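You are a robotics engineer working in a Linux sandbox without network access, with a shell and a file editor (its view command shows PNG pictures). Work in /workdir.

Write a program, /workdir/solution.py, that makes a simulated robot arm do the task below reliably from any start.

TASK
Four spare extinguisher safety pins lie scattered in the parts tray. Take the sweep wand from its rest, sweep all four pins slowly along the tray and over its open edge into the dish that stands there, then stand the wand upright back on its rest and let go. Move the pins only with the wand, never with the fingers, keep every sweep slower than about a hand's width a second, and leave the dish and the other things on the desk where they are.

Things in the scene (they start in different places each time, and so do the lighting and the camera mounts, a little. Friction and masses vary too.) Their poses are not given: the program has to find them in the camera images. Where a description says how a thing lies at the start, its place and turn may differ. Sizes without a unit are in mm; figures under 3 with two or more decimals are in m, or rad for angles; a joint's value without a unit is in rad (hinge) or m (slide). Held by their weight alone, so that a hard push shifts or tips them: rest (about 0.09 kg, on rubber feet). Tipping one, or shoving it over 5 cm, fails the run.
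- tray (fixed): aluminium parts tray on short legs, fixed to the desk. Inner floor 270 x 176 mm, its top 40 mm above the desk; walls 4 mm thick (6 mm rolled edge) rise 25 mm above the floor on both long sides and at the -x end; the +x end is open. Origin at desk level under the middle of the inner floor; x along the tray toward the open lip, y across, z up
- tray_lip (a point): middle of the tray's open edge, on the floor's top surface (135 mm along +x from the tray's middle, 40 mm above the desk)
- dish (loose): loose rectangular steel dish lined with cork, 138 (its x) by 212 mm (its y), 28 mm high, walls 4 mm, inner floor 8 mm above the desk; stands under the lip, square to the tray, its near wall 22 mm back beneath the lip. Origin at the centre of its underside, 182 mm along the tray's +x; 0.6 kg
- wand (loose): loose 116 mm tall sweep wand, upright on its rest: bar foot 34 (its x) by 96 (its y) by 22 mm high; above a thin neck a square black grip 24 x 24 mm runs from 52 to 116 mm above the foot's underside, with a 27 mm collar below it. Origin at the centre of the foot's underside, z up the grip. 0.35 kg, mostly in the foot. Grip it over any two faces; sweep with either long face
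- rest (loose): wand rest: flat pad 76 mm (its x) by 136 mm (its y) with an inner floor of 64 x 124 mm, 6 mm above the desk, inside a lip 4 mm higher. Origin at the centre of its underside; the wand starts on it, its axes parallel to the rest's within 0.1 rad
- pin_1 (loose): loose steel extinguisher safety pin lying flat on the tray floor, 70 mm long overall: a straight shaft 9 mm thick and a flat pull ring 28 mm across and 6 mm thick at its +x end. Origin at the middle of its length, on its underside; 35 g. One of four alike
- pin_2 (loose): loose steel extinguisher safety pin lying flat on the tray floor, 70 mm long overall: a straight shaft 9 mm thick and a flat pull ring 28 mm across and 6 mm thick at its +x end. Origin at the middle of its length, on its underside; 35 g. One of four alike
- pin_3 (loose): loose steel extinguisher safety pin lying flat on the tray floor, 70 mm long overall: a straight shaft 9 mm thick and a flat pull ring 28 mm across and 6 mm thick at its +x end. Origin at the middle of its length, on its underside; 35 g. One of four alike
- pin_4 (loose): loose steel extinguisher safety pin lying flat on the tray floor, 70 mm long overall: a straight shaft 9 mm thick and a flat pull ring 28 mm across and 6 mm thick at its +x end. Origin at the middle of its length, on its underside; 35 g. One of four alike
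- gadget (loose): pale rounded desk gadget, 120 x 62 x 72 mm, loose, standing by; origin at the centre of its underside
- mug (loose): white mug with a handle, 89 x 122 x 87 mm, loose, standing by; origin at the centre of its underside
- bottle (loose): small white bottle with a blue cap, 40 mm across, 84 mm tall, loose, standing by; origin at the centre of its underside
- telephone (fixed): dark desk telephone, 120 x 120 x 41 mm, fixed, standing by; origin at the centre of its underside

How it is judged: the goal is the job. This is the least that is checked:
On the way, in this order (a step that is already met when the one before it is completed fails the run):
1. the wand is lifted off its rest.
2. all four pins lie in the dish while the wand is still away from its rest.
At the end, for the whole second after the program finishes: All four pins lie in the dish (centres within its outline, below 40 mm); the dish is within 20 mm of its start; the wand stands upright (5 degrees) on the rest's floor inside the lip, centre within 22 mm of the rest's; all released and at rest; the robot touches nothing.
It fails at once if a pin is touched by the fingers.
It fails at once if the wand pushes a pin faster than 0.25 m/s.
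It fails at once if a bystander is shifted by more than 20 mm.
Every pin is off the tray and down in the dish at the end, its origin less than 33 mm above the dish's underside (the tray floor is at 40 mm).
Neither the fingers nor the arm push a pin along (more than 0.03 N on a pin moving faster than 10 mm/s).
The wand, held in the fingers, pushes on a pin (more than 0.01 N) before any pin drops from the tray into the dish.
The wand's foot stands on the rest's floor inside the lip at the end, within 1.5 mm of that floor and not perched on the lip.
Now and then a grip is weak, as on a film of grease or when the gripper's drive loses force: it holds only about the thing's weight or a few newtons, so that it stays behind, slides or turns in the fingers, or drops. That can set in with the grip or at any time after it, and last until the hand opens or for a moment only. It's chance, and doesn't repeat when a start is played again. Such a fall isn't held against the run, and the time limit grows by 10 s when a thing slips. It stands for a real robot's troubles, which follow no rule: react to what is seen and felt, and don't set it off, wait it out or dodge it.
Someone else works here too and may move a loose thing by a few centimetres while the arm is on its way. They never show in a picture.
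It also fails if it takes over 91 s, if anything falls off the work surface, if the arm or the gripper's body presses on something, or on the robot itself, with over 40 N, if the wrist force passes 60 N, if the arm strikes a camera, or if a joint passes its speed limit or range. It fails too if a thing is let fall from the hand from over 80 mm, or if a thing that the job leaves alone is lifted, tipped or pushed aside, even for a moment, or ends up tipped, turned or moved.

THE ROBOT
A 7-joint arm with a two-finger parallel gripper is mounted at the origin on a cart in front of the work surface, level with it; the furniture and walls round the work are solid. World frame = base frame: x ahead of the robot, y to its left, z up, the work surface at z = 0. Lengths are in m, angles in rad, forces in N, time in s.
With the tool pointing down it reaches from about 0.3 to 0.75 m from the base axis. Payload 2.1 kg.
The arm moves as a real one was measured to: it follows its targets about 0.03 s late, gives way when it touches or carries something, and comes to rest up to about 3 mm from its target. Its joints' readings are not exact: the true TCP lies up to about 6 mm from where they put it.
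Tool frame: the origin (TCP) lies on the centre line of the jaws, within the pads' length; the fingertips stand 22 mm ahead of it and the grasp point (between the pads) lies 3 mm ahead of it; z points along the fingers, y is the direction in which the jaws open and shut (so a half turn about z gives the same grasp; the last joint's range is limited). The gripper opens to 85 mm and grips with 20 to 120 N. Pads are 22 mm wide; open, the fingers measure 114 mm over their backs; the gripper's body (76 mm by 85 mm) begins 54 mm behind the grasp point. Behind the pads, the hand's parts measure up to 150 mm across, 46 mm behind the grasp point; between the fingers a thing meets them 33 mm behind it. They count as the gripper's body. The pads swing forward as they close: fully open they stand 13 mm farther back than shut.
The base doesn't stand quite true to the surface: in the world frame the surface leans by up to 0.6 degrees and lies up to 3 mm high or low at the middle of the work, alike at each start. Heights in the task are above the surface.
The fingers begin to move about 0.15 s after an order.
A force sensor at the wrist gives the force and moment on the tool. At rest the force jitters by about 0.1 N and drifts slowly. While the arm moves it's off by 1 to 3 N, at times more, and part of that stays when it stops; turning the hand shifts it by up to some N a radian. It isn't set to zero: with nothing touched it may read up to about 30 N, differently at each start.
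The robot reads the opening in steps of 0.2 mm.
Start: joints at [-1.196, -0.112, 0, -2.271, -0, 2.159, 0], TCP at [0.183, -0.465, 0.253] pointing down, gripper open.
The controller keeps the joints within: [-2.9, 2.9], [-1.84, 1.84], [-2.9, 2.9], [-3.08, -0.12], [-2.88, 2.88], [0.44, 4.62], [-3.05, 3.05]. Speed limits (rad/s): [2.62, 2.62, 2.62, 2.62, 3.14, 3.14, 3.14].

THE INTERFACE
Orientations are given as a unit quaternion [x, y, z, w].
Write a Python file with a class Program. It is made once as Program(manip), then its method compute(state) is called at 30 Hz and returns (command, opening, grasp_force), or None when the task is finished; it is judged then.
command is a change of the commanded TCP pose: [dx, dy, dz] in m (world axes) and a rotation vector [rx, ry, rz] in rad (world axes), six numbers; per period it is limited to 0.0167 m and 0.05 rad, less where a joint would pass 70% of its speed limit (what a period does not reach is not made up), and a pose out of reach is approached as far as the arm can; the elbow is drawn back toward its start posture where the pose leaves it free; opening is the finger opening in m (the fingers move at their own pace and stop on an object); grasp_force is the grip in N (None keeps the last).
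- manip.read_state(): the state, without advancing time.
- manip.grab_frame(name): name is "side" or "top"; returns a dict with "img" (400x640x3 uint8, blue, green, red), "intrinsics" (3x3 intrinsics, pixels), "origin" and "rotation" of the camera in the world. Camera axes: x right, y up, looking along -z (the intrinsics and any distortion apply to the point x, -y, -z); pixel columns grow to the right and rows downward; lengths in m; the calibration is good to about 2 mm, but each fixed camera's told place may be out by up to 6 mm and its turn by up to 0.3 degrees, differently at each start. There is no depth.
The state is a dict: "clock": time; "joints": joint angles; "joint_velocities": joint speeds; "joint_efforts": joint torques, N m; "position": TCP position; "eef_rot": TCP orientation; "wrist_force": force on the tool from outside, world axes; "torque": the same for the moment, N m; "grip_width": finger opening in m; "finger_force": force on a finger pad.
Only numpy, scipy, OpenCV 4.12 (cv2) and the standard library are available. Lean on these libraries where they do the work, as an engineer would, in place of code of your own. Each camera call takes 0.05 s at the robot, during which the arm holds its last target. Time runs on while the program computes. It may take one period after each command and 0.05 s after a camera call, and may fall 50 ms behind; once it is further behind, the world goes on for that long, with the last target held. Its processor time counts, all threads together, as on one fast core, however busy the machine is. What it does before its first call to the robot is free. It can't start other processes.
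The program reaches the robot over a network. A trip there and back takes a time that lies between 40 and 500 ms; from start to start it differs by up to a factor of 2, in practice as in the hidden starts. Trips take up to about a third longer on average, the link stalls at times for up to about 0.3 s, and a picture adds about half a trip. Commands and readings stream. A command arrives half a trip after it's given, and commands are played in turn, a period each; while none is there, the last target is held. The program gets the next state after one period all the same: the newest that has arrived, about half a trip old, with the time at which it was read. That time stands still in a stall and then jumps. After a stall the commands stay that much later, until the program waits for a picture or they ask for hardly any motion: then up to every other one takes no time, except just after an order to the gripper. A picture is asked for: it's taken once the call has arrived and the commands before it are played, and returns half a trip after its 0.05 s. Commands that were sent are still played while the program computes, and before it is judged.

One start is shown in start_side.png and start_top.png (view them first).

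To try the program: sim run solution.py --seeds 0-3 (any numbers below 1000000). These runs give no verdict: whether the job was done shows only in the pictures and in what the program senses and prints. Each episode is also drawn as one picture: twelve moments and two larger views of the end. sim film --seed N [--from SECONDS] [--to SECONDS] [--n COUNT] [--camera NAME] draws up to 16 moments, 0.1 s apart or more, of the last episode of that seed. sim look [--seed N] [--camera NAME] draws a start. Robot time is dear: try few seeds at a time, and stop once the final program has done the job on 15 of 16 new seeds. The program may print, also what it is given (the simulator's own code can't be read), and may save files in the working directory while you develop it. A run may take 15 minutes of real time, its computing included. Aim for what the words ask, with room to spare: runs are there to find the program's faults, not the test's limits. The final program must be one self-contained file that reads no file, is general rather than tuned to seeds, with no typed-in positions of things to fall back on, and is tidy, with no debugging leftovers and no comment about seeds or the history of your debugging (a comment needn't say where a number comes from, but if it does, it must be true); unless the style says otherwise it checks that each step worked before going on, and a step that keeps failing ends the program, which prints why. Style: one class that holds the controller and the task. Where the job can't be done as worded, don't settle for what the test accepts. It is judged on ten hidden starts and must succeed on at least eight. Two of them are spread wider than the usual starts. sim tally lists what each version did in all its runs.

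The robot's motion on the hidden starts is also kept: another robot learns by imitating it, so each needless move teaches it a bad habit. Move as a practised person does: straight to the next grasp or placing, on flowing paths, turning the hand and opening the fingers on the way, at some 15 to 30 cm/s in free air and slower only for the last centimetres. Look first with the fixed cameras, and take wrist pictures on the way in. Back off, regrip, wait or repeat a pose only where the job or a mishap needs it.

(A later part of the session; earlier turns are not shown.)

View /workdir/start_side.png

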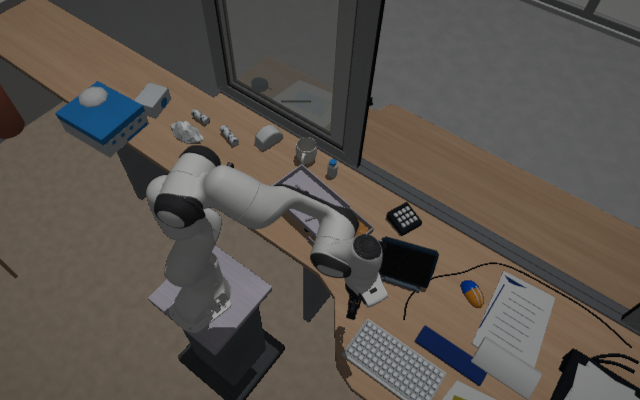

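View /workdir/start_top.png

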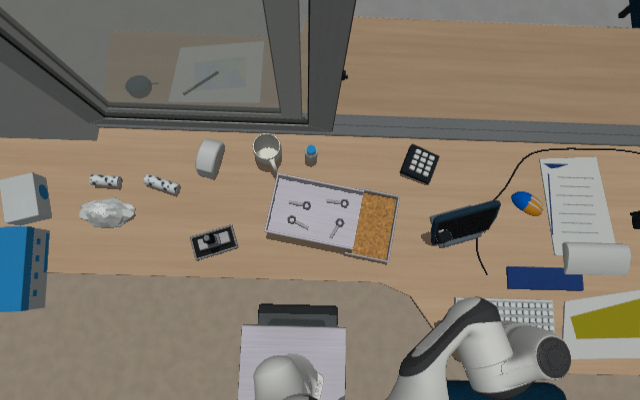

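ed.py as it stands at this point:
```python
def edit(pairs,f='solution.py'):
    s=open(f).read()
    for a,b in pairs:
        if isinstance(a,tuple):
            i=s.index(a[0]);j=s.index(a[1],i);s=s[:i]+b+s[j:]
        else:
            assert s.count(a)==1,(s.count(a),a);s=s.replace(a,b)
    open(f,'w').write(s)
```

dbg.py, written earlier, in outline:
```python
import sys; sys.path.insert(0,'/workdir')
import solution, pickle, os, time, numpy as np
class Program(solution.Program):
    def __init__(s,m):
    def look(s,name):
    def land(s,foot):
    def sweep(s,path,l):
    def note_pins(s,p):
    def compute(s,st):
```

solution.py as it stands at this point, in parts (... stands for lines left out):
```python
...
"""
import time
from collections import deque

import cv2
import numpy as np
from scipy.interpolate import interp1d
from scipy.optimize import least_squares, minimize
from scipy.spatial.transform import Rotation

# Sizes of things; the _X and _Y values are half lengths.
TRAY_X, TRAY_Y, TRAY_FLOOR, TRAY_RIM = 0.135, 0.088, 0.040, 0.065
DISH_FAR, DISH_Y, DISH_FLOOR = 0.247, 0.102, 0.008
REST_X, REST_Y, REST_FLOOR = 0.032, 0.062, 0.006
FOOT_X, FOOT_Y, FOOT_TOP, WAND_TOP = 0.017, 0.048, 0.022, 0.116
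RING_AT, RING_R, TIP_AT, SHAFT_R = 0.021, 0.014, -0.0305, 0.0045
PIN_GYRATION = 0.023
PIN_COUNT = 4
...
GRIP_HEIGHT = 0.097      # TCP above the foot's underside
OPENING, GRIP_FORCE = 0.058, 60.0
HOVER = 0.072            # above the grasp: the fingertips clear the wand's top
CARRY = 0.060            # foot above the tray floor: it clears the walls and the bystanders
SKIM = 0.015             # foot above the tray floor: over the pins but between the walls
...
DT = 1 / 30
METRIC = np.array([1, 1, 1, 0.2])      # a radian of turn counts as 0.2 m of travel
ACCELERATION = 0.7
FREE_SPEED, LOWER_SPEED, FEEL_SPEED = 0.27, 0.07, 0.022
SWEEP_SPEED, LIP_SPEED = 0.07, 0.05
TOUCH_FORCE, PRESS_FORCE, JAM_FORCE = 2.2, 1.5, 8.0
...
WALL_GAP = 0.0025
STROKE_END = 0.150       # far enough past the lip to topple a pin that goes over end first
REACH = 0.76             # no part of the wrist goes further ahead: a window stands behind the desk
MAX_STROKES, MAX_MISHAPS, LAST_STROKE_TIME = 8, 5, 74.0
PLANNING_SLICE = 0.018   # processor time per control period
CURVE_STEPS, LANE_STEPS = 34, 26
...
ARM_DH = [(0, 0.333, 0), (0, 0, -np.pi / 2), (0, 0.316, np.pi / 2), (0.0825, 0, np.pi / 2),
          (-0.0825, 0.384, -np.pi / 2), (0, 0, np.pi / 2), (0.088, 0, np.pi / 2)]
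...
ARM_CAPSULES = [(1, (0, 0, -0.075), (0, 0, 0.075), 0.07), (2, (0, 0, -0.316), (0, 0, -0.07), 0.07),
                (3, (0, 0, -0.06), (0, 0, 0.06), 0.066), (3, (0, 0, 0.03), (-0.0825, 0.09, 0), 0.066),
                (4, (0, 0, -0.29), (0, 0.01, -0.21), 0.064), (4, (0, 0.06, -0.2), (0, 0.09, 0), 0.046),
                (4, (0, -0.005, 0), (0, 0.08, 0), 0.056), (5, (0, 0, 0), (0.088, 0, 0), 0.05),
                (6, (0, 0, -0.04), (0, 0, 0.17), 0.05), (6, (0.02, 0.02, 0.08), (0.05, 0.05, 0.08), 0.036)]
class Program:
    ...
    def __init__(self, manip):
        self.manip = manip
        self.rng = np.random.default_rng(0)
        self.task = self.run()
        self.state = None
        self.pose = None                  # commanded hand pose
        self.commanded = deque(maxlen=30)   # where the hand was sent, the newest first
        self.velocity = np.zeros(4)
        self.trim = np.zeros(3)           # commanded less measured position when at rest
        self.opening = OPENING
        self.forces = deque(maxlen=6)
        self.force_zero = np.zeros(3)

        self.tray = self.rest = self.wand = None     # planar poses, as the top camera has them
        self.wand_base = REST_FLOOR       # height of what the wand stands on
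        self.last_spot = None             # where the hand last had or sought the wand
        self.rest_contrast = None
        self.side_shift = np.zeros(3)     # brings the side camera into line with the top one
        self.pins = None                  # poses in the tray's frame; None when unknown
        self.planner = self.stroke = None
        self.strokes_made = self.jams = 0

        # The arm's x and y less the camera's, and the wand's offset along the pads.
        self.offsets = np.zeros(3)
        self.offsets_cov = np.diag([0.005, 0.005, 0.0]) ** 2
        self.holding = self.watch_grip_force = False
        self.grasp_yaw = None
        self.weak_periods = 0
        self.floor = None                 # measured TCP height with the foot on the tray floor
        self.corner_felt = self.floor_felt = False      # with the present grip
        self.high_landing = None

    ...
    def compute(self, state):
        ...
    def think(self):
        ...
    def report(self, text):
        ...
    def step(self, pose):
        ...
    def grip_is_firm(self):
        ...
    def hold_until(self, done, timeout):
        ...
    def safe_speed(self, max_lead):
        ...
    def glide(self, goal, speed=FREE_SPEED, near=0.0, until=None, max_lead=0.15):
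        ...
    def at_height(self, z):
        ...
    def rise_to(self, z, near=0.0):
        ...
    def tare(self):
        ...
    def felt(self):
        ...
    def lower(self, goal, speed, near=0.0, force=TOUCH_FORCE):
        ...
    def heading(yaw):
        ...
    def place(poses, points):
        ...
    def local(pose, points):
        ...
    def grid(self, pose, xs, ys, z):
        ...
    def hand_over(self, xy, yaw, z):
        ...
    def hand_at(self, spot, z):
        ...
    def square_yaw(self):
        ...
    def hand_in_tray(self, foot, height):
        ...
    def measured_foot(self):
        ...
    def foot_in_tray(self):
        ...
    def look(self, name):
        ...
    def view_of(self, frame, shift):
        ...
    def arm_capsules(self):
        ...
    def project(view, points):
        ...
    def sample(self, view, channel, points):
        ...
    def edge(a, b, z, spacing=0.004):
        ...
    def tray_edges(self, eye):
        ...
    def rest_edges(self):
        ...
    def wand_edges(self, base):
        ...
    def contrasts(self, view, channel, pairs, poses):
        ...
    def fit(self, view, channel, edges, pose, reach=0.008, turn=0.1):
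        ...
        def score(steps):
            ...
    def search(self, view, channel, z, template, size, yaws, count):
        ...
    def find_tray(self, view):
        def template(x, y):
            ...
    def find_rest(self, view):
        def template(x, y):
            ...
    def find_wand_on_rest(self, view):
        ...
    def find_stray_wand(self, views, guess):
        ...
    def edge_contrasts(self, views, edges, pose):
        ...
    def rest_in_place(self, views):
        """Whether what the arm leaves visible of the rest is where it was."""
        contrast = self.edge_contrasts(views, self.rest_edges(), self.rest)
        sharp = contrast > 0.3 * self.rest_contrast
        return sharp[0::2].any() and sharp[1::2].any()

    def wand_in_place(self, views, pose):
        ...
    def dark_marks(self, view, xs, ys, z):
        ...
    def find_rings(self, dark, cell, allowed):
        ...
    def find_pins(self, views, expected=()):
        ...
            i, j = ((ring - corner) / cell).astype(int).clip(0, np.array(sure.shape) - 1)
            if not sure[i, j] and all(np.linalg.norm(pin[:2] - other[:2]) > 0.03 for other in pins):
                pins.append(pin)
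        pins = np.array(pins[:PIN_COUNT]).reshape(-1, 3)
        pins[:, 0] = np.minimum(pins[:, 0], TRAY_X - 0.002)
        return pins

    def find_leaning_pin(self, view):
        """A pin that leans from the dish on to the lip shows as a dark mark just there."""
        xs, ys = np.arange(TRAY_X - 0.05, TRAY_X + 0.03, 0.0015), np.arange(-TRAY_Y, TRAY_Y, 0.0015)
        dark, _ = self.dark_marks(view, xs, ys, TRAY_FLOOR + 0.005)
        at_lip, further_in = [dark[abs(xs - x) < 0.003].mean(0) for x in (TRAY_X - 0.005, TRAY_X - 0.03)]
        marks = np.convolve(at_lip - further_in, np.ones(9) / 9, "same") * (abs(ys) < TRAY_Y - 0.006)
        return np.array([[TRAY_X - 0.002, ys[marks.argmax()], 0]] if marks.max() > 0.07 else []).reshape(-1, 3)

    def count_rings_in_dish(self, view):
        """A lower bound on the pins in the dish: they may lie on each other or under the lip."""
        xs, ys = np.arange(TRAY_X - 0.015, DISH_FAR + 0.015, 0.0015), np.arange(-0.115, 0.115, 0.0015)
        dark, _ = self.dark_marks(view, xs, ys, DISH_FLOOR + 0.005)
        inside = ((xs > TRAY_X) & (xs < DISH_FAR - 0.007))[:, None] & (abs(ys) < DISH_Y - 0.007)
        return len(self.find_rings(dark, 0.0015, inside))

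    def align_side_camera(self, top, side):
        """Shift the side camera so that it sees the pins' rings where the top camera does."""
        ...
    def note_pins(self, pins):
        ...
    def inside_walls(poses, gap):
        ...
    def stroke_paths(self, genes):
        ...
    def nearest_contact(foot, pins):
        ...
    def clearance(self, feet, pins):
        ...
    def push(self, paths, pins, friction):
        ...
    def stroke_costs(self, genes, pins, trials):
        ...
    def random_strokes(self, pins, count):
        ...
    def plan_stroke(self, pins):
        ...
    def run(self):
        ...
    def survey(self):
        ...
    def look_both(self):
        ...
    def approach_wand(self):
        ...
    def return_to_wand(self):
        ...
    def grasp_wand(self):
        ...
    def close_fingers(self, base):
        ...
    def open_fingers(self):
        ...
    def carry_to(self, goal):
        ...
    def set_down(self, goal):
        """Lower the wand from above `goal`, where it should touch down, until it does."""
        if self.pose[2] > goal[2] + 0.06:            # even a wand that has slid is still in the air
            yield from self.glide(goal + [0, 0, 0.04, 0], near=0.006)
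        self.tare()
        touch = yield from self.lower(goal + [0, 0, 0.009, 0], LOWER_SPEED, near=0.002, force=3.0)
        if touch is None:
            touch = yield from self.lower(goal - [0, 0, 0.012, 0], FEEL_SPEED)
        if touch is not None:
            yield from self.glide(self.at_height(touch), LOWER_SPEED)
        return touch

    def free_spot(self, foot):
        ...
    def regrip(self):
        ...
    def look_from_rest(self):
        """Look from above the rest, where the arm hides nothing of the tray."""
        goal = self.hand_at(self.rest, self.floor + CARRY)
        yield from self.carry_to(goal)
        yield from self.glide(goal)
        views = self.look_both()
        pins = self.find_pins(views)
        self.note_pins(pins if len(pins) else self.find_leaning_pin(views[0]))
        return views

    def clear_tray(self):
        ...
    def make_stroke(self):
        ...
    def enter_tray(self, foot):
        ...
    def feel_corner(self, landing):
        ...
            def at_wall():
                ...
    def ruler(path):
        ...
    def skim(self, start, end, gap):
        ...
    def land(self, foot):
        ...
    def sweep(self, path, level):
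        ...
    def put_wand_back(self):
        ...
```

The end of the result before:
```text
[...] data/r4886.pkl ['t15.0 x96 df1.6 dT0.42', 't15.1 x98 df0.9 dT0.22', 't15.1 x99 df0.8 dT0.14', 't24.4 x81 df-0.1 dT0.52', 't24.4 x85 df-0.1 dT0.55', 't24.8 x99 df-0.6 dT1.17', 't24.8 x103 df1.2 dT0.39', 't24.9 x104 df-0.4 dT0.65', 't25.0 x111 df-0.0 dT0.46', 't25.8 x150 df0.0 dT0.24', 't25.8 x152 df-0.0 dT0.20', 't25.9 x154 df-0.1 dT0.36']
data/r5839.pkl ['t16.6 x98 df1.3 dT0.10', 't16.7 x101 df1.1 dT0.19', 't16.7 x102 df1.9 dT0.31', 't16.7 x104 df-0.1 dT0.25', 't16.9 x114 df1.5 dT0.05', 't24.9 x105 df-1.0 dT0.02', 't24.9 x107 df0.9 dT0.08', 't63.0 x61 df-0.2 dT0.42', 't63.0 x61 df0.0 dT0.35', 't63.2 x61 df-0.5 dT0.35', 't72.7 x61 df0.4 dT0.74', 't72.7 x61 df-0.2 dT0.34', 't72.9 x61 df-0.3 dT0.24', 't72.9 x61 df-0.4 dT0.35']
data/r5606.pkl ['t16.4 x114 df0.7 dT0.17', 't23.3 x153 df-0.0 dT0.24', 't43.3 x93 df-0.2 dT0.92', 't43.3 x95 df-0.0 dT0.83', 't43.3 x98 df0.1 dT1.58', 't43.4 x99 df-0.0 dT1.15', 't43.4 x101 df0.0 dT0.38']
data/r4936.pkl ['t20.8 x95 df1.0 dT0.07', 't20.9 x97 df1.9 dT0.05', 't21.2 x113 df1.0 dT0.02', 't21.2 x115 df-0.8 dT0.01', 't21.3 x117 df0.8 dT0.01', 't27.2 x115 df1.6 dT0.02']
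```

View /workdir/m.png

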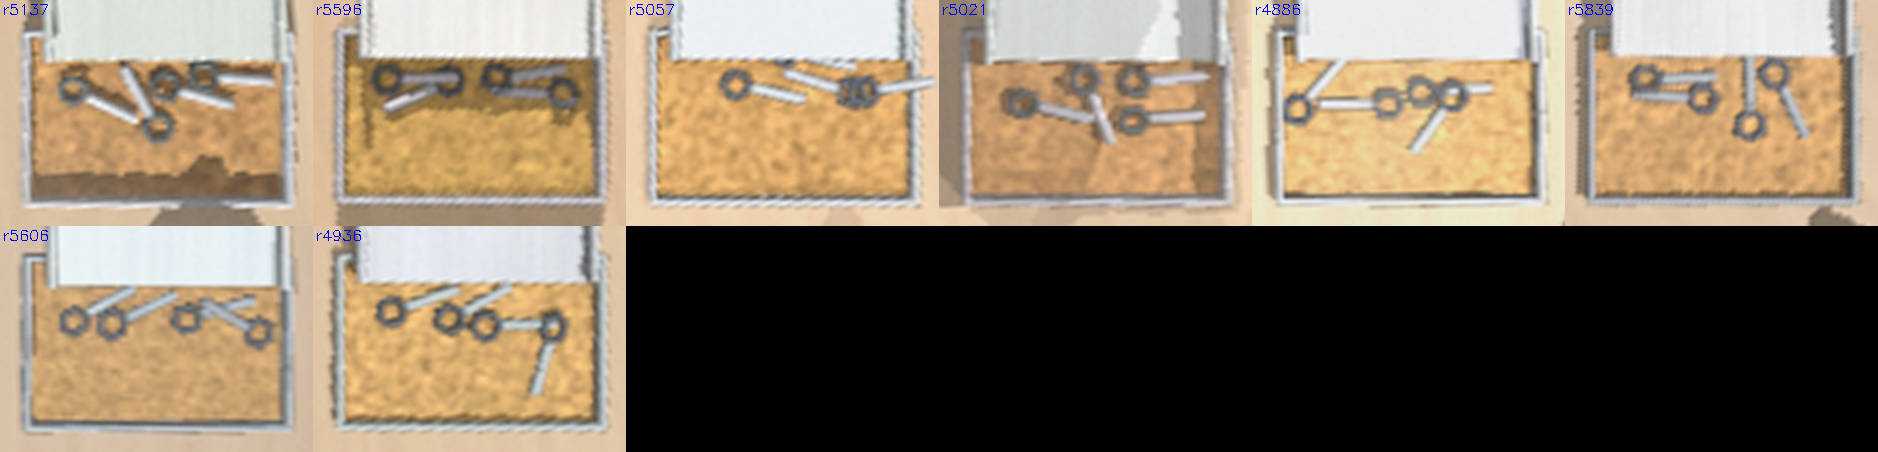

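```bash
cd /workdir; cat > t4.py <<'E'
from solution import *
import pickle,glob
ims=[]
for k in sorted(glob.glob('data/r*.pkl')):
    d=pickle.load(open(k,'rb'));p=Program(None);p.tray=d['tray']
    name,fr,st,hold,sh=[q for q in d['pics'] if q[0]=='top'][-1];p.state=st;v=p.view_of(fr,0)
    xs, ys = np.arange(TRAY_X - 0.05, TRAY_X + 0.03, 0.0015), np.arange(-TRAY_Y, TRAY_Y, 0.0015)
    dark, _ = p.dark_marks(v, xs, ys, TRAY_FLOOR + 0.005)
    at_lip, further_in = [dark[abs(xs - x) < 0.003].mean(0) for x in (TRAY_X - 0.005, TRAY_X - 0.03)]
    m=np.convolve(at_lip - further_in, np.ones(9) / 9, "same") * (abs(ys) < TRAY_Y - 0.006)
    print(k,'%.3f %.3f'%(m.max(),ys[m.argmax()]),p.find_leaning_pin(v))
    if m.max()>.03: ims.append(cv2.remap(fr['img'],p.project(v,p.grid(p.tray,np.arange(.05,.2,.0004),np.arange(-.11,.11,.0004),.045)),None,cv2.INTER_CUBIC))
cv2.imwrite('m.png',np.hstack(ims))
E
python3 t4.py
```

View /workdir/m.png

```text
data/r4711.pkl 0.014 0.082 []
data/r4874.pkl -0.000 -0.088 []
data/r4886.pkl -0.000 -0.088 []
data/r4936.pkl 0.007 0.067 []
data/r5021.pkl 0.009 0.076 []
data/r5057.pkl -0.000 -0.088 []
data/r5137.pkl 0.005 -0.044 []
data/r5145.pkl 0.177 0.080 [[0.133 0.08  0.   ]]
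data/r5250.pkl 0.007 -0.064 []
data/r5263.pkl -0.000 -0.088 []
data/r5289.pkl 0.005 -0.079 []
data/r5302.pkl 0.004 0.059 []
data/r5376.pkl -0.000 -0.088 []
data/r5471.pkl -0.000 -0.088 []
data/r5508.pkl 0.000 0.076 []
data/r5553.pkl 0.005 0.038 []
data/r5596.pkl 0.005 0.055 []
data/r5606.pkl 0.003 -0.077 []
data/r5633.pkl 0.018 -0.079 []
data/r5663.pkl 0.005 -0.056 []
data/r5716.pkl 0.003 -0.077 []
data/r5839.pkl 0.176 0.082 [[0.133  0.0815 0.    ]]
```

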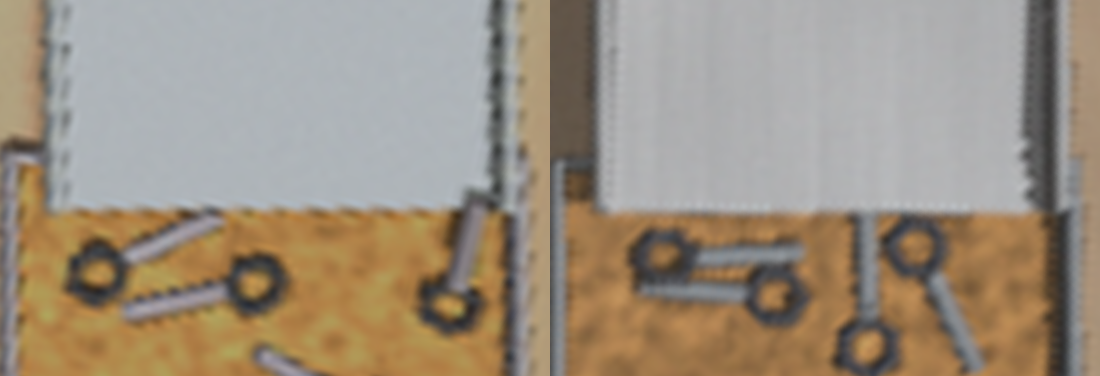

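```bash
cd /workdir; python3 - <<'E'
from ed import edit
edit([
(("    def find_leaning_pin","    def count_rings"),'''    def find_leaning_pin(self, view):
        """A pin leaning from the dish on to the lip: a dark mark there that goes on, grey, over the cork."""
        xs, ys = np.arange(TRAY_X - 0.05, TRAY_X + 0.03, 0.0015), np.arange(-TRAY_Y, TRAY_Y, 0.0015)
        dark, _ = self.dark_marks(view, xs, ys, TRAY_FLOOR + 0.005)
        warmth = self.sample(view, "warmth", self.grid(self.tray, xs, ys, TRAY_FLOOR))
        inside, lip, beyond = [abs(xs - TRAY_X - x) < 0.003 for x in (-0.03, -0.005, 0.009)]
        grey = warmth[beyond].mean(0) < (np.median(warmth[inside]) + np.median(warmth[xs > TRAY_X])) / 2
        marks = uniform_filter1d(dark[lip].mean(0) - dark[inside].mean(0), 9, mode="constant")
        marks *= maximum_filter1d(grey, 11) & (abs(ys) < TRAY_Y - 0.006)
        return np.array([[TRAY_X - 0.002, ys[marks.argmax()], 0]] if marks.max() > 0.07 else []).reshape(-1, 3)

'''),
("from scipy.optimize","from scipy.ndimage import maximum_filter1d, uniform_filter1d\nfrom scipy.optimize"),
("""        self.note_pins(pins if len(pins) else self.find_leaning_pin(views[0]))
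""","""        if not len(pins) and not self.lip_swept_again:
            pins = self.find_leaning_pin(views[0])
            self.lip_swept_again = len(pins) > 0
        self.note_pins(pins)
"""),
("        self.strokes_made = self.jams = 0\n","        self.strokes_made = self.jams = 0\n        self.lip_swept_again = False\n"),
])
E
python3 t4.py | grep '\[\['; cat > t5.py <<'E'
from solution import *
import pickle,glob,os
np.set_printoptions(precision=0,suppress=True,linewidth=220)
ims=[];K=sorted(glob.glob('data/r*.pkl'),key=os.path.getmtime)
plot=np.full((8*130,1900,3),255,'u1')
for n,k in enumerate(K):
    d=pickle.load(open(k,'rb'));p=Program(None);p.tray=d['tray'];T=[q for q in d['pics'] if q[0]=='top']
    a,b=[cv2.cvtColor(q[1]['img'][120:300,150:460],cv2.COLOR_BGR2GRAY) for q in (T[0],T[1])];c=cv2.cvtColor(T[-1][1]['img'][120:300,150:460],cv2.COLOR_BGR2GRAY)
    im=np.dstack([a,b,c]);cv2.putText(im,k[5:10],(2,14),0,.5,(255,0,0));ims.append(im)
    L=d['log'];t=np.array([l[1]['clock'] for l in L]);P=np.array([l[1]['position'] for l in L]);low=np.array([l[1]['position'][2]<(l[5] or 0)+.008 and abs(l[4][0])<.17 and abs(l[4][1])<.09 for l in L])
    v=np.linalg.norm((P[3:]-P[:-3])[:,:2],axis=1)/np.maximum(t[3:]-t[:-3],.05);v3=np.linalg.norm((P[3:]-P[:-3]),axis=1)/np.maximum(t[3:]-t[:-3],.05)
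    if n>=len(K)-8:
        r=n-len(K)+8;print(k,'max sweep speed %.3f'%v[low[3:]&low[:-3]].max() )
        cv2.polylines(plot,[np.c_[t[3:]*50,r*130+125-v3*350].astype(int)],False,(0,0,0));cv2.line(plot,(0,r*130+125),(1900,r*130+125),(0,0,255))
ims+=[ims[0]*0]*(-len(ims)%6)
cv2.imwrite('m.png',np.vstack([np.hstack(ims[i:i+6]) for i in range(0,len(ims),6)]));cv2.imwrite('m0.png',plot)
E
python3 t5.py
```

View /workdir/m.png

View /workdir/m0.png

```text
data/r5145.pkl 0.177 0.080 [[0.133 0.08  0.   ]]
data/r5137.pkl max sweep speed 0.083
data/r5596.pkl max sweep speed 0.077
data/r5057.pkl max sweep speed 0.078
data/r5021.pkl max sweep speed 0.075
data/r4886.pkl max sweep speed 0.079
data/r5839.pkl max sweep speed 0.108
data/r5606.pkl max sweep speed 0.084
data/r4936.pkl max sweep speed 0.081
```

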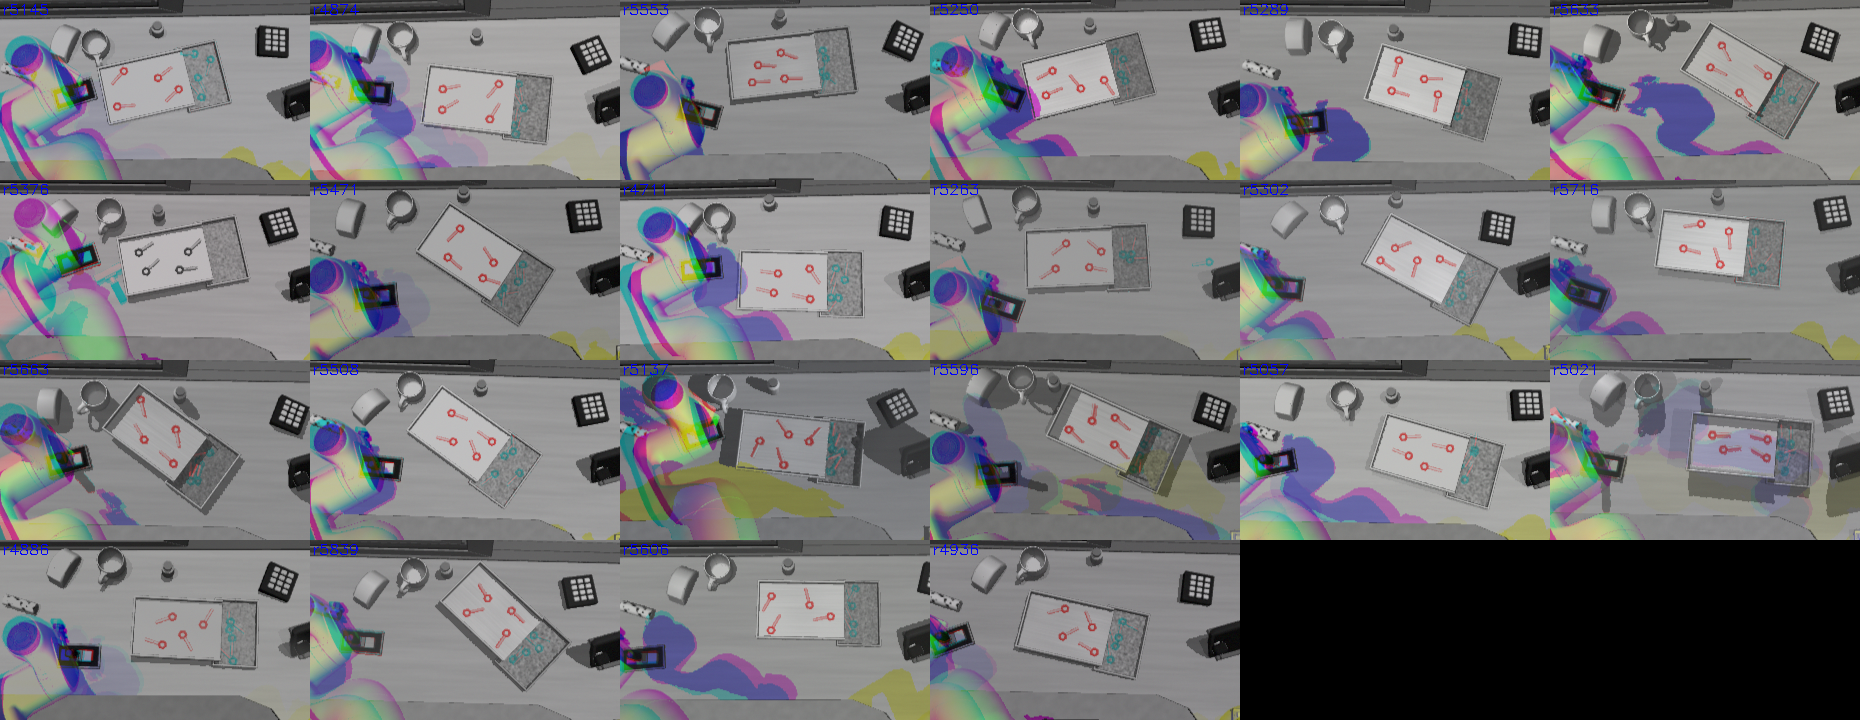

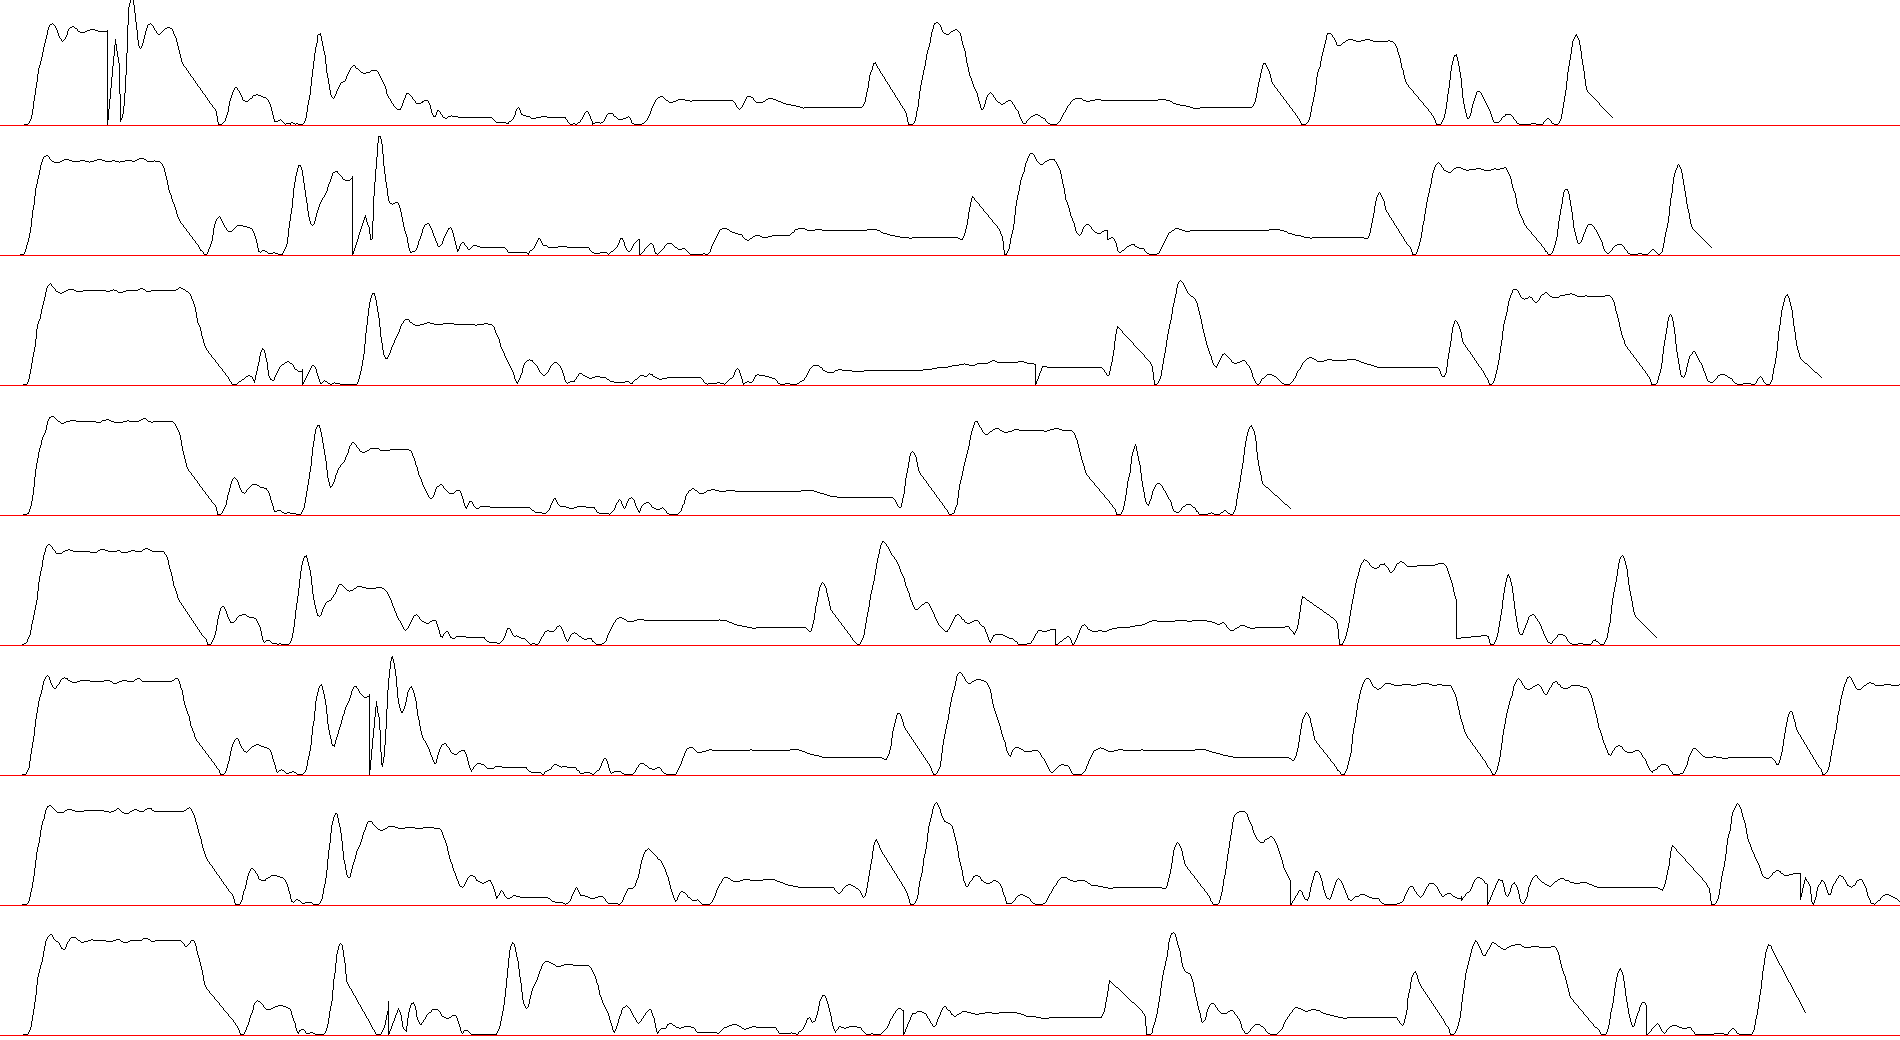

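```bash
cd /workdir; python3 - <<'E'
from ed import edit
edit([("self.glide(goal + [0, 0, 0.04, 0], near=0.006)","self.glide(goal + [0, 0, 0.04, 0], 0.13, near=0.006)")])
E
cat > t6.py <<'E'
from solution import *
import pickle,glob,collections
rng=np.random.default_rng(0);C=collections.defaultdict(list)
for k in sorted(glob.glob('data/r*.pkl')):
    d=pickle.load(open(k,'rb'));p=Program(None);P=d['pics'];p.state=P[0][2];v=p.view_of(P[0][1],0);p.find_tray(v);p.find_rest(v);p.find_wand_on_rest(v)
    r0,w0=p.rest,p.wand
    for name,i in(('pick',1),('place',len(P)-4)):
        if i<1 or name=='place' and not P[i][3]: continue
        p.state=P[i+1][2];p.holding=P[i][3];V=[p.view_of(P[i][1],0),p.view_of(P[i+1][1],P[-1][4])]
        for s in (0,.008,.012,.02,.03,.05):
            for _ in range(12):
                e=np.r_[s*p.heading(rng.uniform(0,6.3)),0];p.rest=r0+e
                C[name,s].append(p.rest_in_place(V) and (name=='place' or p.wand_in_place(V,w0+e)))
for k in sorted(C): print(k,'accepted %.2f'%np.mean(C[k]))
E
python3 t6.py
```

```text
('pick', 0) accepted 1.00
('pick', 0.008) accepted 0.45
('pick', 0.012) accepted 0.20
('pick', 0.02) accepted 0.01
('pick', 0.03) accepted 0.00
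('pick', 0.05) accepted 0.01
('place', 0) accepted 1.00
('place', 0.008) accepted 0.72
('place', 0.012) accepted 0.50
('place', 0.02) accepted 0.09
('place', 0.03) accepted 0.02
('place', 0.05) accepted 0.00
```

```bash
cd /workdir; python3 - <<'E'
from ed import edit
edit([("""        sharp = contrast > 0.3 * self.rest_contrast
        return sharp[0::2].any() and sharp[1::2].any()""","""        sharp = contrast > 0.4 * self.rest_contrast
        return sharp[0::2].any() and sharp[1::2].any() and np.nanmean(contrast) > 0.5 * self.rest_contrast""")])
edit([("        for s in (0,","        C[name,'true'].append(np.nanmean(p.edge_contrasts(V,p.rest_edges(),r0))/p.rest_contrast)\n        for s in (0,"),("for k in sorted(C): print(k,'accepted %.2f'%np.mean(C[k]))","for k in C: print(k,'%.2f %.2f'%(np.mean(C[k]),np.min(C[k])))")],'t6.py')
E
python3 t6.py
cat > fault_m.py <<'F'
import sys; sys.path.insert(0,'/workdir')
import dbg,numpy as np
class Program(dbg.Program):
    def approach_wand(s):
        e=np.array([.025,-.02,.1]);s.rest=s.rest+e;s.wand=s.wand+e
        yield from super().approach_wand()
    def make_stroke(s):
        yield from super().make_stroke()
        if s.strokes_made==1: s.rest=s.rest+[-.015,.025,0]
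F
sim run fault_m.py --seeds 28-28; cat solution.py | sed -n '/# ---.* task/,$p'
```

```text
('pick', 'true') 0.95 0.80
('pick', 0) 1.00 1.00
('pick', 0.008) 0.21 0.00
('pick', 0.012) 0.09 0.00
('pick', 0.02) 0.00 0.00
('pick', 0.03) 0.00 0.00
('pick', 0.05) 0.00 0.00
('place', 'true') 0.96 0.82
('place', 0) 1.00 1.00
('place', 0.008) 0.50 0.00
('place', 0.012) 0.25 0.00
('place', 0.02) 0.00 0.00
('place', 0.03) 0.01 0.00
('place', 0.05) 0.00 0.00
seed 28: ran (39.56 s, 0.22 s of it while the program computed)
  peaks (forces smoothed over 0.04 s; joint_speed as a share of its limit): {'wrist_N': 6.93, 'joint_speed': 0.41}
  printed:
      4.7 s  the wand is not where it was
     15.2 s  land 1.1 at [-112.5  -37.5    0. ] got [-111.8  -39. ] off [ 2.4 -4.6  5.5]
     20.6 s  stroke 1: 2 pin(s) left on the tray
     23.4 s  land 0.1 at [-93.   37.5   0. ] got [-91.7  37. ] off [ 2.4 -4.6  5.5]
     28.6 s  stroke 2: 0 pin(s) left on the tray
     31.7 s  the rest is not where it was
     38.2 s  done: the tray is clear, 4 pull rings show in the dish, and the wand stands on its rest
    r5188
seed 28 drawn, picture: /workdir/pics/film_38_28.png
1 run
    # ------------------------------------------------------------------ task

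    def run(self):
        view = self.look("top")
        self.find_tray(view)
        self.find_rest(view)
        self.find_wand_on_rest(view)
        if self.wand is None:
            raise RuntimeError("the wand is not to be seen on its rest")
        for attempt in range(MAX_MISHAPS + 1):
            try:
                if self.holding:
                    yield from self.regrip()
                else:
                    yield from (self.return_to_wand() if attempt else self.approach_wand())
                    yield from self.grasp_wand()
                yield from self.clear_tray()
                view = yield from self.put_wand_back()
            except InterruptedError as mishap:
                self.report(mishap)
                self.watch_grip_force = False
                continue
            if len(self.pins):
                raise RuntimeError(f"{len(self.pins)} pin(s) still on the tray after {self.strokes_made} strokes")
            self.report(f"done: the tray is clear, {self.count_rings_in_dish(view)} pull rings show in the dish, "
                        "and the wand stands on its rest")
            return
        raise RuntimeError("handling the wand keeps failing")

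    def survey(self):
        """Swing the arm out of the cameras' view of the rest and the tray, and find the rest anew."""
        high = TRAY_FLOOR + GRIP_HEIGHT + HOVER + 0.02
        yield from self.rise_to(high, near=0.02)
        bearing = np.arctan2(self.rest[1], self.rest[0]) + 0.33
        turn = bearing - np.arctan2(self.pose[1], self.pose[0])
        radius = np.clip(np.linalg.norm(self.rest[:2]), 0.42, 0.58)
        yield from self.glide(np.r_[radius * self.heading(bearing), high, self.pose[3] + turn])
        views = self.look_both()
        self.find_rest(views[0])
        return views

    def look_both(self):
        views = [self.look("top"), self.look("side")]
        self.trim = np.clip(self.pose[:3] - self.state["position"], -0.003, 0.003)
        return views

    def approach_wand(self):
        """Go to the wand and make sure, from just above it, that nobody has moved it."""
        hover = self.hand_at(self.wand, REST_FLOOR + GRIP_HEIGHT + HOVER)
        middle = (self.pose + hover) / 2
        middle[:2] *= max(1, 0.38 / np.linalg.norm(middle[:2]))       # keep clear of the arm's own base
        yield from self.glide(middle, near=0.12)
        yield from self.glide(hover)
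        views = self.look_both()
        self.align_side_camera(*views)
        self.note_pins(self.find_pins(views))
        if len(self.pins) < PIN_COUNT:
            self.report(f"only {len(self.pins)} pins are to be seen on the tray")
        if not (self.rest_in_place(views) and self.wand_in_place(views, self.wand)):
            self.wand = None
            raise InterruptedError("the wand is not where it was")

    def return_to_wand(self):
        """Look for the wand, on its rest or where the hand last had it, and go there."""
        left_behind = (self.wand is not None and self.wand_base == REST_FLOOR
                       and np.linalg.norm(self.last_spot[:2] - self.wand[:2]) < 0.02)
        self.opening, self.offsets[2] = OPENING, 0
        if left_behind:
            hover = self.hand_at(self.wand, REST_FLOOR + GRIP_HEIGHT + HOVER + 0.01)
            yield from self.rise_to(hover[2] - self.trim[2], near=0.02)
            yield from self.glide(hover)
            views = self.look_both()
            pose, _ = self.fit(views[0], "light", self.wand_edges(REST_FLOOR), self.wand, turn=0.03)
            if np.linalg.norm(pose[:2] - self.wand[:2]) < 0.01 and self.wand_in_place(views, pose):
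                self.note_pins(self.find_pins(views))
                return
        self.wand = self.pins = None
        views = yield from self.survey()
        self.find_wand_on_rest(views[0])
        if self.wand is None:
            self.find_stray_wand(views, self.last_spot)
        else:
            self.note_pins(self.find_pins(views))
        yield from self.glide(self.hand_at(self.wand, self.wand_base + GRIP_HEIGHT + HOVER), near=0.003)

    def grasp_wand(self):
        self.tare()
        grasp = self.hand_at(self.wand, self.wand_base + GRIP_HEIGHT)
        if (yield from self.lower(grasp, 0.08, force=6.0)) is not None:
            self.wand = None
            raise InterruptedError("the fingers came down on something")
        yield from self.close_fingers(self.wand_base)
        # The pads centre the wand across the jaws only; along them it keeps the arm's offset.
        self.grasp_yaw, pads = self.pose[3], self.heading(self.pose[3])
        self.offsets[2] = (self.wand[:2] + self.offsets[:2] - self.state["position"][:2]) @ pads
        spread = np.r_[np.eye(2), [pads]]
        self.offsets_cov = spread @ self.offsets_cov[:2, :2] @ spread.T
        self.offsets_cov[2, 2] += (0.002 if self.wand_base == REST_FLOOR else 0.005) ** 2

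    def close_fingers(self, base):
        self.opening = 0.0
        if not (yield from self.hold_until(self.grip_is_firm, 1.5)):
            raise InterruptedError("the fingers did not close firmly on the wand")
        self.holding = self.watch_grip_force = True
        self.floor = self.state["position"][2] - base + TRAY_FLOOR
        self.corner_felt, self.floor_felt, self.high_landing = False, False, None

    def open_fingers(self):
        self.holding, self.opening = False, OPENING
        if not (yield from self.hold_until(lambda: self.state["grip_width"] > 0.04, 2.0)):
            raise RuntimeError("the fingers do not open")

    def carry_to(self, goal):
        """Lift the wand clear of the walls and take it over to `goal`, ready to go down."""
        if np.linalg.norm(goal[:2] - self.pose[:2]) > 0.01:
            yield from self.rise_to(self.floor + CARRY, near=0.018)
        yield from self.glide(np.r_[goal[:2], self.floor + CARRY + self.trim[2], goal[3]], near=0.012)

    def set_down(self, goal):
        """Lower the wand from above `goal`, where it should touch down, until it does."""
        if self.pose[2] > goal[2] + 0.06:            # even a wand that has slid is still in the air
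            yield from self.glide(goal + [0, 0, 0.04, 0], 0.13, near=0.006)
        self.tare()
        touch = yield from self.lower(goal + [0, 0, 0.009, 0], LOWER_SPEED, near=0.002, force=3.0)
        if touch is None:
            touch = yield from self.lower(goal - [0, 0, 0.012, 0], FEEL_SPEED)
        if touch is not None:
            yield from self.glide(self.at_height(touch), LOWER_SPEED)
        return touch

    def free_spot(self, foot):
        """A foot pose in the tray, near `foot` and well clear of pins and walls; None if unknown."""
        if self.pins is None or not len(self.pins):
            return None
        spots = self.inside_walls(self.rng.uniform([-0.11, -0.07, -1], [0.1, 0.07, 1], (1000, 3)), 0.015)
        room = np.minimum(self.clearance(spots, self.pins), 0.02)
        best = (room - 0.05 * np.linalg.norm((spots - foot) * [1, 1, 0.05], axis=1)).argmax()
        return spots[best] if room[best] > 0.01 else None

    def regrip(self):
        """Stand the wand on the nearest clear, level place and take a fresh grip of it."""
        foot = np.r_[self.foot_in_tray(), self.pose[3] - self.square_yaw()]
        over_tray = abs(foot[0]) < TRAY_X - 0.012 and abs(foot[1]) < TRAY_Y
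        base, height = TRAY_FLOOR, self.state["position"][2] - self.floor
        if over_tray and height < 0.0035:
            self.velocity = np.zeros(4)
            yield from self.glide(self.hand_in_tray(foot, height), LOWER_SPEED)
        else:
            spot = self.free_spot(foot) if over_tray else None
            if spot is None:
                base, goal = REST_FLOOR, self.hand_at(self.rest, self.floor - TRAY_FLOOR + REST_FLOOR)
            else:
                goal = self.hand_in_tray(spot, 0)
            if spot is not None and height < TRAY_RIM - TRAY_FLOOR:
                foot = self.inside_walls(foot, 0.01)
                yield from self.glide(self.hand_in_tray(foot, SKIM), LOWER_SPEED)
                yield from self.skim(foot, spot, 0.01)
            elif np.linalg.norm(goal[:2] - self.pose[:2]) > 0.03:
                yield from self.carry_to(goal)
            yield from self.set_down(goal)
        yield from self.open_fingers()
        yield from self.glide(self.at_height(base + GRIP_HEIGHT), LOWER_SPEED)
        yield from self.close_fingers(base)
        self.offsets_cov[2, 2] += 0.003 ** 2
        self.pins = None

    def look_from_rest(self):
        """Look from above the rest, where the arm hides nothing of the tray."""
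        goal = self.hand_at(self.rest, self.floor + CARRY)
        yield from self.carry_to(goal)
        yield from self.glide(goal)
        views = self.look_both()
        pins = self.find_pins(views)
        if not len(pins) and not self.lip_swept_again:
            pins = self.find_leaning_pin(views[0])
            self.lip_swept_again = len(pins) > 0
        self.note_pins(pins)
        return views

    def clear_tray(self):
        """Make strokes until a full view shows no pin on the tray; ends above the rest."""
        while True:
            go_on = self.strokes_made < MAX_STROKES and self.state["clock"] < LAST_STROKE_TIME
            if go_on and self.pins is not None and len(self.pins):
                yield from self.make_stroke()
                continue
            views = yield from self.look_from_rest()
            if not (go_on and len(self.pins)):
                break
        if not self.rest_in_place(views):
            self.report("the rest is not where it was")
            yield from self.survey()

    def make_stroke(self):
        """Land, sweep and look. If anything goes amiss the pins' places become unknown."""
        yield from self.rise_to(self.floor + CARRY, near=0.018)
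        rear = self.pins[self.pins[:, 0].argmin()]
        behind = self.inside_walls(np.array([rear[0] - 0.05, rear[1], 0]), 0.01)
        yield from self.glide(self.hand_in_tray(behind, CARRY), until=lambda: self.stroke is not None)
        if not (yield from self.hold_until(lambda: self.stroke is not None, 10.0)):
            raise RuntimeError("planning a stroke takes too long")
        path, left = self.stroke
        self.strokes_made += 1
        touch = yield from self.land(path[0])
        self.pins = None
        if touch is None:
            self.report("the foot came down on something")
        elif not (yield from self.sweep(path, touch - self.floor)):
            self.jams += 1
            if self.jams % 2 == 0:
                raise InterruptedError("another stroke jammed: the wand may have turned in the fingers")
            self.report("the stroke jammed")
        else:
            yield from self.glide(self.hand_in_tray(path[-1] + [0.025, 0, 0], CARRY), 0.14)
            self.note_pins(self.find_pins(self.look_both(), left))
            self.report(f"stroke {self.strokes_made}: {len(self.pins)} pin(s) left on the tray")

    def enter_tray(self, foot):
        """Bring the foot down between the walls to just above the pins; returns any contact height."""
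        goal = self.hand_in_tray(foot, SKIM)
        yield from self.carry_to(goal)
        self.tare()
        return (yield from self.lower(goal, LOWER_SPEED, near=0.002, force=3.0))

    def feel_corner(self, landing):
        """Touch the side wall and the back wall nearest the landing, and so learn the offsets.

        The hand must be well turned from the grasp, or the offset along the pads cannot be told
        from the arm's. Returns the foot's pose afterwards.
        """
        side, turned = np.copysign(1, landing[1]), self.square_yaw() - self.grasp_yaw
        yaw = np.copysign(max(1.1, np.sign(turned) * (turned + landing[2])), turned) - turned
        corner = self.inside_walls(np.array([-1, side, yaw]), 0)
        foot = corner + [0.013, -side * 0.018, 0]
        touch = yield from self.enter_tray(foot)
        if touch is not None:                        # on the rim: try further in
            yield from self.glide(self.at_height(touch + 0.008), LOWER_SPEED)
            foot += [0.012, -side * 0.012, 0]
            touch = yield from self.enter_tray(foot)
        if touch is not None:                        # on the floor or on a pin
            self.floor = touch - 0.005
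            raise InterruptedError("the wand hangs lower than it was gripped")

        self.tare()
        rows, errors = [], []
        for axis, outward in ((1, side), (0, -1)):
            normal = outward * self.heading(self.tray[2] + axis * np.pi / 2)
            along = np.array([-normal[1], normal[0]])
            foot[axis] = corner[axis] + outward * 0.024

            def at_wall():
                return -self.felt()[:2] @ normal > TOUCH_FORCE + 0.8 * abs(self.felt()[:2] @ along)

            if not (yield from self.glide(self.hand_in_tray(foot, SKIM), FEEL_SPEED, until=at_wall, max_lead=0.009)):
                raise InterruptedError("the wand gives way at the tray's wall")
            foot[axis] = self.foot_in_tray()[axis]
            rows.append(np.r_[normal, -normal @ self.heading(self.pose[3])])
            errors.append(outward * (foot[axis] - corner[axis]) - 0.0004)
            foot[axis] -= outward * 0.004
            self.velocity = np.zeros(4)
            yield from self.glide(self.hand_in_tray(foot, SKIM), LOWER_SPEED, near=0.003)

        rows = np.array(rows)
        gain = self.offsets_cov @ rows.T @ np.linalg.inv(rows @ self.offsets_cov @ rows.T + np.eye(2) * 0.0005 ** 2)
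        self.offsets = self.offsets + gain @ errors
        self.offsets_cov = self.offsets_cov - gain @ rows @ self.offsets_cov
        self.corner_felt = True
        return corner + [0.004, -side * 0.004, 0]

    @staticmethod
    def ruler(path):
        """A foot path's length, as an upper bound on any corner's travel, and the pose at a travel."""
        moves = np.diff(path, axis=0)
        lengths = np.linalg.norm(moves[:, :2], axis=1) + np.hypot(FOOT_X, FOOT_Y) * abs(moves[:, 2])
        marks = np.r_[0, np.cumsum(lengths + 1e-9)]
        return marks[-1], interp1d(marks, path, axis=0, bounds_error=False, fill_value=(path[0], path[-1]))

    def skim(self, start, end, gap):
        """Take the foot from pose to pose above the pins, keeping clear of the walls."""
        length, pose_at = self.ruler(self.inside_walls(np.linspace(start, end, 20), gap))
        seconds = 0.3 + max(length / 0.14, abs(end[2] - start[2]) / 0.9)
        for u in np.linspace(0, 1, round(seconds / DT))[1:]:
            yield from self.step(self.hand_in_tray(pose_at(length * u * u * (3 - 2 * u)), SKIM))

    def land(self, foot):
        """Set the foot on the tray floor. Returns the TCP's height then, or None if it is not down."""
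        touch = None
        if not self.corner_felt:
            corner = yield from self.feel_corner(foot)
            yield from self.glide(self.hand_in_tray(corner, SKIM), LOWER_SPEED, near=0.0005)
            yield from self.skim(corner, foot, 0.004)
        else:
            touch = yield from self.enter_tray(self.inside_walls(foot, 0.007))
        if touch is None:
            yield from self.glide(self.hand_in_tray(foot, SKIM - 0.003), LOWER_SPEED, near=0.001)
            self.tare()
            touch = yield from self.lower(self.hand_in_tray(foot, -0.012), FEEL_SPEED)
        if touch is None:
            raise InterruptedError("the wand does not reach the tray floor")

        # Touching down high means a pin underfoot or, if far or twice alike, a slid or tilted wand.
        high, before = touch - self.floor, self.high_landing
        self.high_landing = touch if high > 0.0043 else None
        if high > 0.012 or (high > 0.0043 and before is not None and abs(touch - before) < 0.003):
            self.floor = touch
            raise InterruptedError("the wand hangs lower than it was gripped")
        if self.high_landing is not None:
            return None
        if not self.floor_felt:
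            self.floor, self.floor_felt = touch, True
        return touch

    def sweep(self, path, level):
        """Draw the foot lightly along the floor, easing off it near the lip. False if it jams."""
        length, pose_at = self.ruler(path)
        height, press = self.pose[2] - self.trim[2] - self.floor, level - 0.0008
        travel, speed, drag, trail = 0.0, 0.0, self.felt()[:2], deque(maxlen=45)
        while travel < length:
            limit = np.interp(length - travel, [0.06, 0.09], [LIP_SPEED, SWEEP_SPEED])
            speed = min(speed + 0.2 * DT, limit, self.safe_speed(0.023))
            travel += speed * DT
            foot = pose_at(travel)
            near_lip = np.interp(foot[0], [0.04, 0.06], [0, 1])
            if len(trail) > 10 and not near_lip:
                press += 0.0006 * DT * np.clip(self.felt()[2] - PRESS_FORCE, -3, 6)
                press = np.clip(press, level - 0.004, level + 0.003)
            height += 0.4 * (press + 0.0023 * near_lip - height)
            yield from self.step(self.hand_in_tray(foot, height))
            trail.append(travel)
            drag = drag + 0.04 * (self.felt()[:2] - drag)
            stuck = len(trail) == trail.maxlen and travel - trail[0] < 0.003
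            if stuck or np.linalg.norm(self.felt()[:2] - drag) > JAM_FORCE:
                self.velocity = np.zeros(4)
                yield from self.glide(self.hand_in_tray(pose_at(travel - 0.025), level + 0.002), SWEEP_SPEED)
                return False
        return True

    def put_wand_back(self):
        """Stand the wand on its rest, let go, draw back and check that it stands there."""
        goal = self.hand_at(self.rest, self.floor - TRAY_FLOOR + REST_FLOOR)
        yield from self.carry_to(goal)
        self.watch_grip_force = False
        yield from self.set_down(goal)
        yield from self.open_fingers()
        yield from self.rise_to(REST_FLOOR + GRIP_HEIGHT + HOVER + 0.03)
        views, self.wand = self.look_both(), None
        if not (self.rest_in_place(views) and self.wand_in_place(views, self.rest)):
            views = yield from self.survey()
            self.find_wand_on_rest(views[0])
            corners = np.array([(i * FOOT_X, j * FOOT_Y, 0) for i in (-1, 1) for j in (-1, 1)])
            if self.wand is None or (abs(self.local(self.rest, self.place(self.wand, corners)))
                                     > [REST_X - 0.002, REST_Y - 0.002]).any():
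                self.wand = None
                raise InterruptedError("the wand does not stand inside the rest's lip")
        return views[0]
```

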